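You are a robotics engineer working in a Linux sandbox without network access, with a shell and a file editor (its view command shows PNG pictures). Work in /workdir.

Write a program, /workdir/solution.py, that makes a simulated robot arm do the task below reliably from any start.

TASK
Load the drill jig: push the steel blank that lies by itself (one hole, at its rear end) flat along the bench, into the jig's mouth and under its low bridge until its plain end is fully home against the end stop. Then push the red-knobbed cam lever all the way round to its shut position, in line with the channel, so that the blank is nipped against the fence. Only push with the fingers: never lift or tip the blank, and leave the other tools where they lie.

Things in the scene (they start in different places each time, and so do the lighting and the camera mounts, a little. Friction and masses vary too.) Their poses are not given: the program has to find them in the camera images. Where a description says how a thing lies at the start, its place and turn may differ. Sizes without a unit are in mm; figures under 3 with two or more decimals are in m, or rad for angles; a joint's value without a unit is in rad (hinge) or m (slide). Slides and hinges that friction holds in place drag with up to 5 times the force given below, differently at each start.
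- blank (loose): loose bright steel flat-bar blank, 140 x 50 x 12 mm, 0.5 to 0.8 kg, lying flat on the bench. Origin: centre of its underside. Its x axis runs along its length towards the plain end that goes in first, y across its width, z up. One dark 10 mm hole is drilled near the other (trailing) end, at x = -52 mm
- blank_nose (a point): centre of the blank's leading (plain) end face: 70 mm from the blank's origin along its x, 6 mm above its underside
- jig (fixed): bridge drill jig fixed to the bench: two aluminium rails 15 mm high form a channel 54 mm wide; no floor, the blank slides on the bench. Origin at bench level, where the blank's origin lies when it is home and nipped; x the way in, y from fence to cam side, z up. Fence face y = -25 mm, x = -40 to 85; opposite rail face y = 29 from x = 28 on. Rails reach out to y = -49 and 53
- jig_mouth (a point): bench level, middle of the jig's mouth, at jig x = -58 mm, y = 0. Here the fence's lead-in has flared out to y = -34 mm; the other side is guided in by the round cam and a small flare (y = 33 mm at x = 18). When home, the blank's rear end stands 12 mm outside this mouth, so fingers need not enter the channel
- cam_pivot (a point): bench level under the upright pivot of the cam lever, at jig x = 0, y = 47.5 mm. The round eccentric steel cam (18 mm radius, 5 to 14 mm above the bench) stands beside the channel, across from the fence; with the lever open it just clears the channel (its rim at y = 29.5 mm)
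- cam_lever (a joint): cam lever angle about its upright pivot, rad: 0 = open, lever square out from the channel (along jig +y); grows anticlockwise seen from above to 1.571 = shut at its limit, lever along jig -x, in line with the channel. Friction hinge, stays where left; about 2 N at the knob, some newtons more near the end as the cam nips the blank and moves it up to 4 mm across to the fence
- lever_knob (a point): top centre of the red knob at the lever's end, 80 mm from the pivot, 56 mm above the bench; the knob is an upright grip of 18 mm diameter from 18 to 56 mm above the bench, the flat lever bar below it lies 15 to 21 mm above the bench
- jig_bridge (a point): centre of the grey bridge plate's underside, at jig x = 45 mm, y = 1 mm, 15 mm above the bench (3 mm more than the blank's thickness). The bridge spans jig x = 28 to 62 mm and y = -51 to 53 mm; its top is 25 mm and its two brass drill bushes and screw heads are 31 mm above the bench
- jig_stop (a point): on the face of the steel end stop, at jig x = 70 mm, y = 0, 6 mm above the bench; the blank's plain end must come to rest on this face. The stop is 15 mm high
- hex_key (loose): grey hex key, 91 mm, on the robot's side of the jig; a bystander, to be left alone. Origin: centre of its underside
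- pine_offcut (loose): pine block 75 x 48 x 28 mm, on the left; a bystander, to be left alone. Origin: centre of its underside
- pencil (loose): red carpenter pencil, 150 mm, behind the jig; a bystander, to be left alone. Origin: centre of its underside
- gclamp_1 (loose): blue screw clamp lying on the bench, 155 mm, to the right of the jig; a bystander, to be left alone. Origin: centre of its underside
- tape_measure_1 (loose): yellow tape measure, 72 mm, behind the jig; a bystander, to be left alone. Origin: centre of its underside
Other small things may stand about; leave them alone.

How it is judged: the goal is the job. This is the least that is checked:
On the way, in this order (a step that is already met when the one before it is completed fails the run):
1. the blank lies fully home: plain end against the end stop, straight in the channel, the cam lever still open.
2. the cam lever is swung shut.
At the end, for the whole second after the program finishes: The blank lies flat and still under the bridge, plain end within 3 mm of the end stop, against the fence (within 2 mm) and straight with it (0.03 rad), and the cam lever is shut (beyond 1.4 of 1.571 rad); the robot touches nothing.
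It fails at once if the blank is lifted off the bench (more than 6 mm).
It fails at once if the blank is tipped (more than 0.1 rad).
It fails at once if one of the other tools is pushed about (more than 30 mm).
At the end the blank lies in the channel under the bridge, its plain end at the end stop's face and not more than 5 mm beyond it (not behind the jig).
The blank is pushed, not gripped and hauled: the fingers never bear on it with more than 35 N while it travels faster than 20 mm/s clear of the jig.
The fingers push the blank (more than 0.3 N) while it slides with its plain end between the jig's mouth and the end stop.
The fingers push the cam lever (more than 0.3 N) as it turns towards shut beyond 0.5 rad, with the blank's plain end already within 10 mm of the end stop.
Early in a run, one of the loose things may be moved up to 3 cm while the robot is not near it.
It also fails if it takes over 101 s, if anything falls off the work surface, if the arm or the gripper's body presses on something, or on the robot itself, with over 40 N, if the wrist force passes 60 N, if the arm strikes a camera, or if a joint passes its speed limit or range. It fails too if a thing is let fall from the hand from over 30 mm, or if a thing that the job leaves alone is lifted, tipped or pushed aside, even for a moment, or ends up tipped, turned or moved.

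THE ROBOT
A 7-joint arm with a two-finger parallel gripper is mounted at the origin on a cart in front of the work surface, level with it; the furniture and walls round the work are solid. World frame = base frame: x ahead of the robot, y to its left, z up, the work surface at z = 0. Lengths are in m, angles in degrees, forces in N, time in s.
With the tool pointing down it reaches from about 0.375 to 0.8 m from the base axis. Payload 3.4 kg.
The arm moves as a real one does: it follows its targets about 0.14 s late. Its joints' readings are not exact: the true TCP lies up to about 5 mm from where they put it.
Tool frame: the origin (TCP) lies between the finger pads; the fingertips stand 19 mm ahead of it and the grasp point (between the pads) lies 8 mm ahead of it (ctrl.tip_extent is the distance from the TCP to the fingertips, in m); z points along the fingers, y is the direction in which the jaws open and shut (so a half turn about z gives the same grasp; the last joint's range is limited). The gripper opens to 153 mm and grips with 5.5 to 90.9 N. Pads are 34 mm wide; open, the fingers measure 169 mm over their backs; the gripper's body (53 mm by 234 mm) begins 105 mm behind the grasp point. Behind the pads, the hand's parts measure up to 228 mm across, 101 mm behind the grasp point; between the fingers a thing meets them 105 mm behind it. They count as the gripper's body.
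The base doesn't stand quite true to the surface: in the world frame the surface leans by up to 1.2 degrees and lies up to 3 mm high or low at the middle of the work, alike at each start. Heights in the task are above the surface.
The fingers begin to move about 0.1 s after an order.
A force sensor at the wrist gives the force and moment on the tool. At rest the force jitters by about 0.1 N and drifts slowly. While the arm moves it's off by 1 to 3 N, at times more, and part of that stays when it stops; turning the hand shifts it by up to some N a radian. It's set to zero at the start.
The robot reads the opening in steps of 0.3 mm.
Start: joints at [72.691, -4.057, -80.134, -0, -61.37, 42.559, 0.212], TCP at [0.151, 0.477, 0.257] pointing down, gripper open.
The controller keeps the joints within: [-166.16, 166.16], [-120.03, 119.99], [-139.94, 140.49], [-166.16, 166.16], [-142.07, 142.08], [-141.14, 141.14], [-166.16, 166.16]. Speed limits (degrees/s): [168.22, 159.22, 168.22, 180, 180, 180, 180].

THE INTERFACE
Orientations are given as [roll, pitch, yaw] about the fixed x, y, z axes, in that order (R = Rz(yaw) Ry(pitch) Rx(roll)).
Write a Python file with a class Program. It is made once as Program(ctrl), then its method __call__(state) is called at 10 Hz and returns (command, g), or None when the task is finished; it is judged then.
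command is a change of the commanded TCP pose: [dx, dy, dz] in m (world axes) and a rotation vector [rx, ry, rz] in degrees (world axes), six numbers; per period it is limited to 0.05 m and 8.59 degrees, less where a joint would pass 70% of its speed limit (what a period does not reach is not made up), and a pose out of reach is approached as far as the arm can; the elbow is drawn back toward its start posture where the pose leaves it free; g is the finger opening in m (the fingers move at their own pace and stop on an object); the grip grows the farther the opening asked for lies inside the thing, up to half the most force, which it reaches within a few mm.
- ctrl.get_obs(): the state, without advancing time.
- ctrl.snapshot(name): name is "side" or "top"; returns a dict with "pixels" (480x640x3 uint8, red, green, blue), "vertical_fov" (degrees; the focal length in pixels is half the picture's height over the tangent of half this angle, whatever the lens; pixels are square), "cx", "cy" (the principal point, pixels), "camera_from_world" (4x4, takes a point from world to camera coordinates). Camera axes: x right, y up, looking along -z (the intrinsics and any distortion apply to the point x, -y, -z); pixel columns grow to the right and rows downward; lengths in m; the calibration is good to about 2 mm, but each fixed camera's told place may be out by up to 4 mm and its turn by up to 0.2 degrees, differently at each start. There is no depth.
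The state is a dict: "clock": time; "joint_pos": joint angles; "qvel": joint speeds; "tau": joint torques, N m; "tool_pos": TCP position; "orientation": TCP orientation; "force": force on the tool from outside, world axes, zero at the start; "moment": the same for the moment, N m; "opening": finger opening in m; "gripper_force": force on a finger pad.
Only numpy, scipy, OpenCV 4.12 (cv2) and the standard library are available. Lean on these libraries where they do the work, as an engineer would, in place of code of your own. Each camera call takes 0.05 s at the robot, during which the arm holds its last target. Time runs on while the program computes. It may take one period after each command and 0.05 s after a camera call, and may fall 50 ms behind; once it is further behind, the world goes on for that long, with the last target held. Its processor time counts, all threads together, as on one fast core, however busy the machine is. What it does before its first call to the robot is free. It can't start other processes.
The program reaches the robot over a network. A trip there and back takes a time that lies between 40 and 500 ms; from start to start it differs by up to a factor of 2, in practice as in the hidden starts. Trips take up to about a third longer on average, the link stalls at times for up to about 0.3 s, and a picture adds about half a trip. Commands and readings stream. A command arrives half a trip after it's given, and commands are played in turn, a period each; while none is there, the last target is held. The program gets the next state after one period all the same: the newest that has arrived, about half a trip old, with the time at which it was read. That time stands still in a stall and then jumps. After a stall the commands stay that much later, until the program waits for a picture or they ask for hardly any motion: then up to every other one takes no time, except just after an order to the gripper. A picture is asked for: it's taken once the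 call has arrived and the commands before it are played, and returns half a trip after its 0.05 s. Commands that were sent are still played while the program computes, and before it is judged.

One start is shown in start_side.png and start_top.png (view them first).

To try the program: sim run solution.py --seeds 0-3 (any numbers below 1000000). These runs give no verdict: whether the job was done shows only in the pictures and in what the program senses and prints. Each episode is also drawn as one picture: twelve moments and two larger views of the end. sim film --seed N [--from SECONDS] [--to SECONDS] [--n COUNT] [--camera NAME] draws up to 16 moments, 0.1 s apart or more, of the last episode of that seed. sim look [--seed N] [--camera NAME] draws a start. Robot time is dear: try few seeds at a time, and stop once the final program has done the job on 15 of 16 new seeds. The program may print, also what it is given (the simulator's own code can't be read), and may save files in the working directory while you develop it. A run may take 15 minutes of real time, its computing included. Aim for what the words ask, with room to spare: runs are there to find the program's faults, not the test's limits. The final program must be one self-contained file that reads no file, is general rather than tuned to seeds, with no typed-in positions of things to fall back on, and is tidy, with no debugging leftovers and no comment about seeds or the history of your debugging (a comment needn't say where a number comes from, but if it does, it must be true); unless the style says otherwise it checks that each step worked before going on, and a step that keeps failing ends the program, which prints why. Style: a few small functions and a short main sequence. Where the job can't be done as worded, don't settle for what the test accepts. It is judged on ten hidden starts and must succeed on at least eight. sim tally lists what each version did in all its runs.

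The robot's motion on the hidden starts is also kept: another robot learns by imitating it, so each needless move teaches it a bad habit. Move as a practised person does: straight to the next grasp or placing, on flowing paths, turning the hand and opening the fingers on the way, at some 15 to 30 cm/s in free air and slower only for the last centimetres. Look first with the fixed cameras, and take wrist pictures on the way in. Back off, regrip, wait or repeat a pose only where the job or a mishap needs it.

View /workdir/start_side.png

View /workdir/start_top.png

```bash
cd /workdir; ls -la; sim --help; sim run --help; sim look --help; sim film --help; nproc; python3 -V
```

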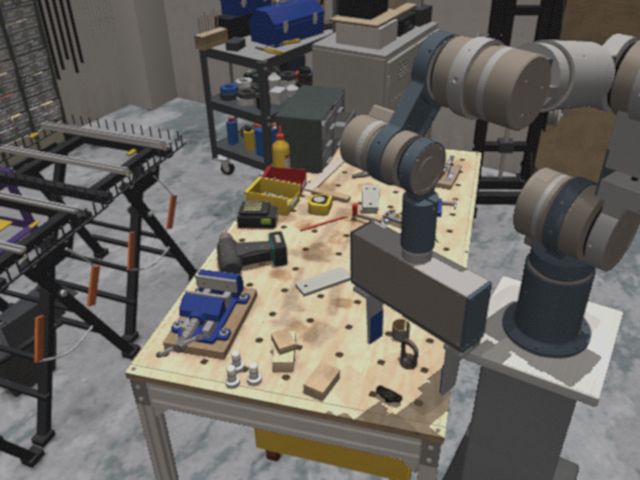

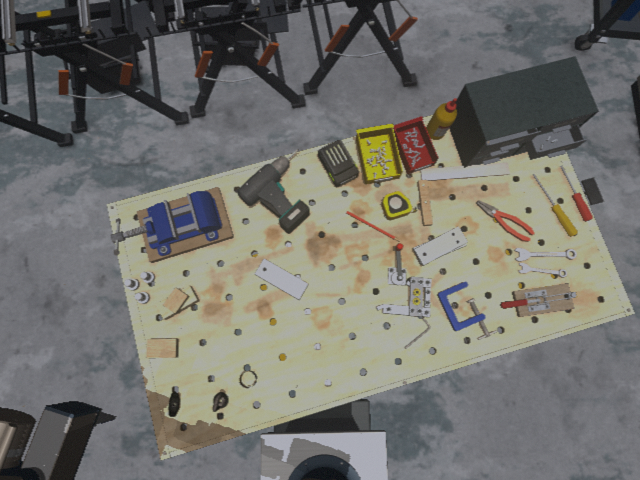

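```text
total 932
drwxr-xr-x  3 agent agent   4096 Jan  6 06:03 .
drwxr-xr-x 23 root  root    4096 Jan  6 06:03 ..
drwxr-xr-x  2 agent agent   4096 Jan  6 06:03 pics
-rw-r--r--  1 agent agent 472018 Jan  1  1970 start_side.png
-rw-r--r--  1 agent agent 465850 Jan  1  1970 start_top.png
usage: sim [-h] {run,look,film,tally} ...

positional arguments:
  {run,look,film,tally}

options:
  -h, --help            show this help message and exit
usage: sim run [-h] [--seeds SEEDS] [--film] program

positional arguments:
  program

options:
  -h, --help     show this help message and exit
  --seeds SEEDS
  --film
usage: sim look [-h] [--seed SEED] [--camera CAMERA]

options:
  -h, --help       show this help message and exit
  --seed SEED
  --camera CAMERA
usage: sim film [-h] [--seed SEED] [--from START] [--to STOP] [--n N]
                [--camera CAMERA]

options:
  -h, --help       show this help message and exit
  --seed SEED
  --from START
  --to STOP
  --n N
  --camera CAMERA
4
Python 3.13.15
```

```bash
cd /workdir; mkdir -p data; cat > probe.py <<'E'
import numpy as np, pickle, time, os
class Program:
    def __init__(s, ctrl):
        s.c=ctrl
        d={n:ctrl.snapshot(n) for n in ("top","side")}
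        d['obs']=ctrl.get_obs()
        k=len(os.listdir('/workdir/data'))
        pickle.dump(d,open(f'/workdir/data/s{k}.pkl','wb'))
        print(k,d['obs'],[a for a in dir(ctrl) if a[0]!='_'], ctrl.tip_extent)
        for n in ("top","side"): print({a:b for a,b in d[n].items() if a!='pixels'}, np.linalg.inv(d[n]['camera_from_world'])[:3,3])
    def __call__(s,st): return None
E
sim run probe.py --seeds 0-7; ls data pics; sim look --seed 1; sim tally
```

```text
seed 0: ran (1.73 s)
  peaks (forces smoothed over 0.04 s; joint_speed as a share of its limit): {'wrist_N': 0.03, 'joint_speed': 0.0}
  printed:
    3 {'clock': 0.3833, 'joint_pos': array([ 7.26915293e+01, -4.03861472e+00, -8.01884759e+01,  3.91771674e-03,
           -6.13794047e+01,  4.25584337e+01,  2.12841294e-01]), 'qvel': array([-0.01769989,  0.01178372,  0.00749201, -0.0058235 ,  0.00523853,
           -0.07189714,  0.00996579]), 'tau': array([ 3.74747674e-02, -3.66275240e+01,  4.12405010e+01, -1.86124970e+00,
            3.32231380e+00, -2.35656575e-02, -9.40223134e-03]), 'tool_pos': array([0.15036515, 0.47637145, 0.25680889]), 'orientation': array([ 1.79996522e+02, -8.77131851e-02, -1.07520369e+02]), 'force': array([ 0.04890818, -0.06075755, -0.09644832]), 'moment': array([-0.00076491, -0.00702893,  0.00647287]), 'gripper_force': 0.0, 'opening': 0.152892} ['PlanningError', 'get_obs', 'snapshot', 'tip_extent'] 0.019
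    {'vertical_fov': 51.00282708895056, 'cx': 320.19673589492646, 'cy': 237.4924416127148, 'camera_from_world': array([[-2.83801492e-03, -9.99868327e-01,  1.59773372e-02,
             3.11340315e-02],
           [ 9.76890356e-01,  6.42652489e-04,  2.13740076e-01,
            -6.33844031e-01],
           [-2.13722200e-01,  1.62147042e-02,  9.76759901e-01,
            -1.24035706e+00],
           [ 0.00000000e+00,  0.00000000e+00,  0.00000000e+00,
             1.00000000e+00]])} [0.35419264 0.0516493  1.34651147]
    {'vertical_fov': 42.16475025163316, 'cx': 320.3706745982921, 'cy': 236.4731149497738, 'camera_from_world': array([[-0.85433965, -0.51967328, -0.00659071,  0.52712454],
           [ 0.27581025, -0.46410571,  0.84174497, -0.22203792],
           [-0.44049116,  0.71731832,  0.53983513, -1.47000222],
           [ 0.        ,  0.        ,  0.        ,  1.        ]])} [-0.13593926  1.225343    0.98393227]
seed 1: ran (1.82 s)
  peaks (forces smoothed over 0.04 s; joint_speed as a share of its limit): {'wrist_N': 0.03, 'joint_speed': 0.0}
  printed:
    0 {'clock': 0.45, 'joint_pos': array([ 7.26928142e+01, -4.03828047e+00, -8.01858053e+01,  4.41177749e-03,
           -6.13754123e+01,  4.25614405e+01,  2.09905135e-01]), 'qvel': array([ 0.00362286,  0.00566911,  0.02408859, -0.01272161,  0.05476046,
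           -0.04983954,  0.02250753]), 'tau': array([ 1.17027807e-01, -3.66069616e+01,  4.12365400e+01, -1.89243949e+00,
            3.34620121e+00,  2.66779286e-02,  2.02951383e-02]), 'tool_pos': array([0.15035937, 0.47640414, 0.25683666]), 'orientation': array([ 1.79996026e+02, -8.43926840e-02, -1.07516029e+02]), 'force': array([-0.00627944, -0.0078093 ,  0.23736834]), 'moment': array([-0.00915189,  0.00036085, -0.00189525]), 'gripper_force': 0.0, 'opening': 0.152892} ['PlanningError', 'get_obs', 'snapshot', 'tip_extent'] 0.019
    {'vertical_fov': 51.00282708895056, 'cx': 320.19673589492646, 'cy': 237.4924416127148, 'camera_from_world': array([[-0.01905986, -0.99963392,  0.01920255,  0.0211372 ],
           [ 0.98168065, -0.01506894,  0.18993689, -0.60454368],
           [-0.189578  ,  0.02247095,  0.9816085 , -1.25240055],
           [ 0.        ,  0.        ,  0.        ,  1.        ]])} [0.35644412 0.04016226 1.34378628]
    {'vertical_fov': 42.16475025163316, 'cx': 320.3706745982921, 'cy': 236.4731149497738, 'camera_from_world': array([[-8.60891069e-01, -5.08789308e-01, -8.54119474e-05,
             5.24392607e-01],
           [ 2.81148572e-01, -4.75854095e-01,  8.33377682e-01,
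            -2.20051021e-01],
           [-4.24054297e-01,  7.17423390e-01,  5.52703928e-01,
            -1.48975862e+00],
           [ 0.00000000e+00,  0.00000000e+00,  0.00000000e+00,
             1.00000000e+00]])} [-0.1184266   1.23088085  1.00682584]
seed 2: ran (1.8 s)
  peaks (forces smoothed over 0.04 s; joint_speed as a share of its limit): {'wrist_N': 0.03, 'joint_speed': 0.0}
  printed:
    2 {'clock': 0.45, 'joint_pos': array([ 7.26908572e+01, -4.03913342e+00, -8.01880172e+01,  2.64730856e-03,
           -6.13778116e+01,  4.25595598e+01,  2.13463013e-01]), 'qvel': array([ 0.03988887, -0.019694  , -0.03009018, -0.01840578,  0.05834173,
           -0.05906804,  0.03210093]), 'tau': array([ 7.99752724e-02, -3.65173018e+01,  4.12375080e+01, -1.83304503e+00,
            3.27561280e+00, -1.04395273e-01,  2.84782560e-02]), 'tool_pos': array([0.15038332, 0.47637519, 0.2568204 ]), 'orientation': array([ 1.79997751e+02, -8.62641870e-02, -1.07521968e+02]), 'force': array([ 0.05469513,  0.10623432, -0.06721804]), 'moment': array([ 4.07179694e-03, -8.24907053e-03, -7.82243818e-05]), 'gripper_force': 0.0, 'opening': 0.152892} ['PlanningError', 'get_obs', 'snapshot', 'tip_extent'] 0.019
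    {'vertical_fov': 51.00282708895056, 'cx': 320.19673589492646, 'cy': 237.4924416127148, 'camera_from_world': array([[-0.02421827, -0.99967991,  0.00731822,  0.03220443],
           [ 0.97790479, -0.022169  ,  0.20787199, -0.61754957],
           [-0.20764322,  0.01219082,  0.97812866, -1.27014971],
           [ 0.        ,  0.        ,  0.        ,  1.        ]])} [0.34094664 0.03398783 1.37050542]
    {'vertical_fov': 42.16475025163316, 'cx': 320.3706745982921, 'cy': 236.4731149497738, 'camera_from_world': array([[-0.85072476, -0.52542478, -0.01400642,  0.5605267 ],
           [ 0.27875881, -0.4736144 ,  0.83545373, -0.22513674],
           [-0.44560173,  0.70683676,  0.54938228, -1.46657974],
           [ 0.        ,  0.        ,  0.        ,  1.        ]])} [-0.11389768  1.22451909  1.00165523]
seed 3: ran (1.66 s)
  peaks (forces smoothed over 0.04 s; joint_speed as a share of its limit): {'wrist_N': 0.03, 'joint_speed': 0.0}
  printed:
    1 {'clock': 0.3083, 'joint_pos': array([ 7.26889627e+01, -4.03777856e+00, -8.01884345e+01,  2.70436589e-03,
           -6.13753151e+01,  4.25564599e+01,  2.12456052e-01]), 'qvel': array([-0.01245797, -0.00328219,  0.03933604,  0.01508372, -0.04695765,
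            0.03177979, -0.02477446]), 'tau': array([ 5.22994313e-02, -3.66953088e+01,  4.12498648e+01, -1.83065882e+00,
            3.28528925e+00,  2.55970058e-03,  3.93442330e-02]), 'tool_pos': array([0.1504092 , 0.47640426, 0.2568088 ]), 'orientation': array([ 1.79997680e+02, -8.24400905e-02, -1.07522842e+02]), 'force': array([ 0.10166167,  0.12487857, -0.01285098]), 'moment': array([-0.01028512, -0.0042328 , -0.00742397]), 'gripper_force': 0.0, 'opening': 0.152892} ['PlanningError', 'get_obs', 'snapshot', 'tip_extent'] 0.019
    {'vertical_fov': 51.00282708895056, 'cx': 320.19673589492646, 'cy': 237.4924416127148, 'camera_from_world': array([[-0.01234214, -0.99988911,  0.00833276,  0.02638258],
           [ 0.98043589, -0.01046395,  0.19656034, -0.61758438],
           [-0.19645135,  0.01059572,  0.98045632, -1.26950017],
           [ 0.        ,  0.        ,  0.        ,  1.        ]])} [0.35643248 0.03336855 1.36586223]
    {'vertical_fov': 42.16475025163316, 'cx': 320.3706745982921, 'cy': 236.4731149497738, 'camera_from_world': array([[-0.83118879, -0.5550642 ,  0.03207683,  0.53250169],
           [ 0.32881979, -0.44423496,  0.83338637, -0.24447505],
           [-0.44833329,  0.70324891,  0.55175922, -1.4705283 ],
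           [ 0.        ,  0.        ,  0.        ,  1.        ]])} [-0.13628912  1.22111568  0.99803875]
seed 4: ran (1.78 s)
  peaks (forces smoothed over 0.04 s; joint_speed as a share of its limit): {'wrist_N': 0.03, 'joint_speed': 0.0}
  printed:
    4 {'clock': 0.425, 'joint_pos': array([ 7.26904170e+01, -4.04107025e+00, -8.01879436e+01,  4.23008755e-03,
           -6.13785201e+01,  4.25572230e+01,  2.10852771e-01]), 'qvel': array([-0.02761382, -0.00501722, -0.03226566,  0.03697058,  0.01238912,
            0.00509742,  0.04150802]), 'tau': array([ 1.47176457e-02, -3.66620080e+01,  4.12667310e+01, -1.87026794e+00,
            3.40529653e+00,  2.84871303e-02, -6.89731636e-03]), 'tool_pos': array([0.15037797, 0.47638857, 0.25683651]), 'orientation': array([ 1.79996197e+02, -8.26309679e-02, -1.07519417e+02]), 'force': array([ 0.11100211,  0.01400649, -0.04485056]), 'moment': array([-0.00261279, -0.01244141, -0.00546363]), 'gripper_force': 0.0, 'opening': 0.152892} ['PlanningError', 'get_obs', 'snapshot', 'tip_extent'] 0.019
    {'vertical_fov': 51.00282708895056, 'cx': 320.19673589492646, 'cy': 237.4924416127148, 'camera_from_world': array([[-0.07028113, -0.99748907,  0.00872433,  0.05199997],
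           [ 0.97402005, -0.0667348 ,  0.21640565, -0.63660238],
           [-0.21528005,  0.0237069 ,  0.97626455, -1.23324255],
           [ 0.        ,  0.        ,  0.        ,  1.        ]])} [0.35822557 0.03862222 1.34128168]
    {'vertical_fov': 42.16475025163316, 'cx': 320.3706745982921, 'cy': 236.4731149497738, 'camera_from_world': array([[-0.83967086, -0.54233677,  0.02869986,  0.53112501],
           [ 0.31391373, -0.44153539,  0.84053832, -0.26173127],
           [-0.44318284,  0.71478481,  0.54099136, -1.48347033],
           [ 0.        ,  0.        ,  0.        ,  1.        ]])} [-0.12931736  1.23284706  1.00729657]
seed 5: ran (1.84 s)
  peaks (forces smoothed over 0.04 s; joint_speed as a share of its limit): {'wrist_N': 0.03, 'joint_speed': 0.0}
  printed:
    5 {'clock': 0.5, 'joint_pos': array([ 7.26908162e+01, -4.04054255e+00, -8.01852499e+01,  6.47265564e-03,
           -6.13776145e+01,  4.25573364e+01,  2.09639860e-01]), 'qvel': array([ 0.01713395,  0.05564698,  0.05461597, -0.00422627, -0.01912468,
           -0.01843636,  0.01302627]), 'tau': array([-5.51083663e-04, -3.65985194e+01,  4.12795226e+01, -1.91008339e+00,
            3.33181056e+00, -4.37098567e-02, -8.08534171e-03]), 'tool_pos': array([0.15036394, 0.47641683, 0.25685747]), 'orientation': array([ 1.79994007e+02, -7.96805500e-02, -1.07517265e+02]), 'force': array([ 0.01974656,  0.10567562, -0.00841806]), 'moment': array([ 0.0067758 , -0.01265921,  0.00751049]), 'gripper_force': 0.0, 'opening': 0.152892} ['PlanningError', 'get_obs', 'snapshot', 'tip_extent'] 0.019
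    {'vertical_fov': 51.00282708895056, 'cx': 320.19673589492646, 'cy': 237.4924416127148, 'camera_from_world': array([[-0.03489983, -0.99932965,  0.01105663,  0.03600818],
           [ 0.97485927, -0.03160486,  0.22056867, -0.62472825],
           [-0.22007137,  0.01847647,  0.97530878, -1.26449983],
           [ 0.        ,  0.        ,  0.        ,  1.        ]])} [0.3319986  0.03960309 1.37067514]
    {'vertical_fov': 42.16475025163316, 'cx': 320.3706745982921, 'cy': 236.4731149497738, 'camera_from_world': array([[-0.85757246, -0.51423582, -0.01144559,  0.54784543],
           [ 0.27804954, -0.4821841 ,  0.83077491, -0.20576709],
           [-0.4327331 ,  0.70926723,  0.55649084, -1.46370105],
           [ 0.        ,  0.        ,  0.        ,  1.        ]])} [-0.1063613   1.22065932  0.99175278]
seed 6: ran (1.77 s)
  peaks (forces smoothed over 0.04 s; joint_speed as a share of its limit): {'wrist_N': 0.03, 'joint_speed': 0.0}
  printed:
    6 {'clock': 0.4167, 'joint_pos': array([ 7.26909221e+01, -4.03682179e+00, -8.01867257e+01,  1.23827775e-03,
           -6.13771105e+01,  4.25579468e+01,  2.12923593e-01]), 'qvel': array([-0.01019491,  0.00052646,  0.04509613,  0.00583473,  0.03106456,
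           -0.00374205, -0.06411275]), 'tau': array([ 3.24539046e-02, -3.65327809e+01,  4.12952974e+01, -1.80638319e+00,
            3.37455932e+00, -6.14786680e-03, -4.26546186e-02]), 'tool_pos': array([0.15040016, 0.47639242, 0.25681335]), 'orientation': array([ 1.79999113e+02, -8.49651100e-02, -1.07521703e+02]), 'force': array([-0.15260815,  0.17924359, -0.03349135]), 'moment': array([ 0.00424139, -0.00266817, -0.00448922]), 'gripper_force': 0.0, 'opening': 0.152892} ['PlanningError', 'get_obs', 'snapshot', 'tip_extent'] 0.019
    {'vertical_fov': 51.00282708895056, 'cx': 320.19673589492646, 'cy': 237.4924416127148, 'camera_from_world': array([[ 0.05696751, -0.9981633 ,  0.02060886, -0.02731274],
           [ 0.97734966,  0.05997002,  0.20295627, -0.61230667],
           [-0.20381941,  0.00858015,  0.9789709 , -1.27235369],
           [ 0.        ,  0.        ,  0.        ,  1.        ]])} [0.34066327 0.02037446 1.3704316 ]
    {'vertical_fov': 42.16475025163316, 'cx': 320.3706745982921, 'cy': 236.4731149497738, 'camera_from_world': array([[-0.84224907, -0.53903409,  0.00766426,  0.53781082],
           [ 0.30635006, -0.46688158,  0.82956087, -0.22556846],
           [-0.44358329,  0.70104482,  0.55836371, -1.47516373],
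           [ 0.        ,  0.        ,  0.        ,  1.        ]])} [-0.1322844   1.2187405   1.00667874]
seed 7: ran (1.81 s)
  peaks (forces smoothed over 0.04 s; joint_speed as a share of its limit): {'wrist_N': 0.03, 'joint_speed': 0.0}
  printed:
    7 {'clock': 0.4417, 'joint_pos': array([ 7.26897588e+01, -4.03782992e+00, -8.01863927e+01,  2.58852650e-03,
           -6.13762067e+01,  4.25566972e+01,  2.10873062e-01]), 'qvel': array([ 0.03117463, -0.01723193, -0.02828264,  0.03457806, -0.03801455,
           -0.02631744,  0.01185872]), 'tau': array([ 7.49271754e-02, -3.66651122e+01,  4.12998586e+01, -1.84597650e+00,
            3.33829910e+00,  7.24974870e-03,  1.51578881e-02]), 'tool_pos': array([0.15040468, 0.47640991, 0.25682638]), 'orientation': array([ 1.79997787e+02, -8.14753931e-02, -1.07520491e+02]), 'force': array([ 0.10468215,  0.00963588, -0.08049379]), 'moment': array([-0.00171034, -0.00085243, -0.01170207]), 'gripper_force': 0.0, 'opening': 0.152892} ['PlanningError', 'get_obs', 'snapshot', 'tip_extent'] 0.019
    {'vertical_fov': 51.00282708895056, 'cx': 320.19673589492646, 'cy': 237.4924416127148, 'camera_from_world': array([[-0.01636071, -0.99909748,  0.03919891,  0.00338369],
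           [ 0.98047967, -0.00834852,  0.19644315, -0.6140607 ],
           [-0.19593861,  0.04164768,  0.97973136, -1.24457428],
           [ 0.        ,  0.        ,  0.        ,  1.        ]])} [0.35826924 0.05008777 1.33984383]
    {'vertical_fov': 42.16475025163316, 'cx': 320.3706745982921, 'cy': 236.4731149497738, 'camera_from_world': array([[-0.83640389, -0.54749973,  0.02593405,  0.52267234],
           [ 0.31404107, -0.43990091,  0.84134737, -0.25012188],
           [-0.44922905,  0.71185057,  0.53987223, -1.44549782],
           [ 0.        ,  0.        ,  0.        ,  1.        ]])} [-0.13364588  1.20511258  0.97726852]
8 run
data:
s0.pkl
s1.pkl
s2.pkl
s3.pkl
s4.pkl
s5.pkl
s6.pkl
s7.pkl

pics:
picture: /workdir/pics/look_1.png
version 1, probe.py: 8 runs, on seeds 0-7; peak wrist force 0 N, highest fall 0 mm, largest shift of a thing to be left alone 0 mm
The program as it stands hasn't run.
```

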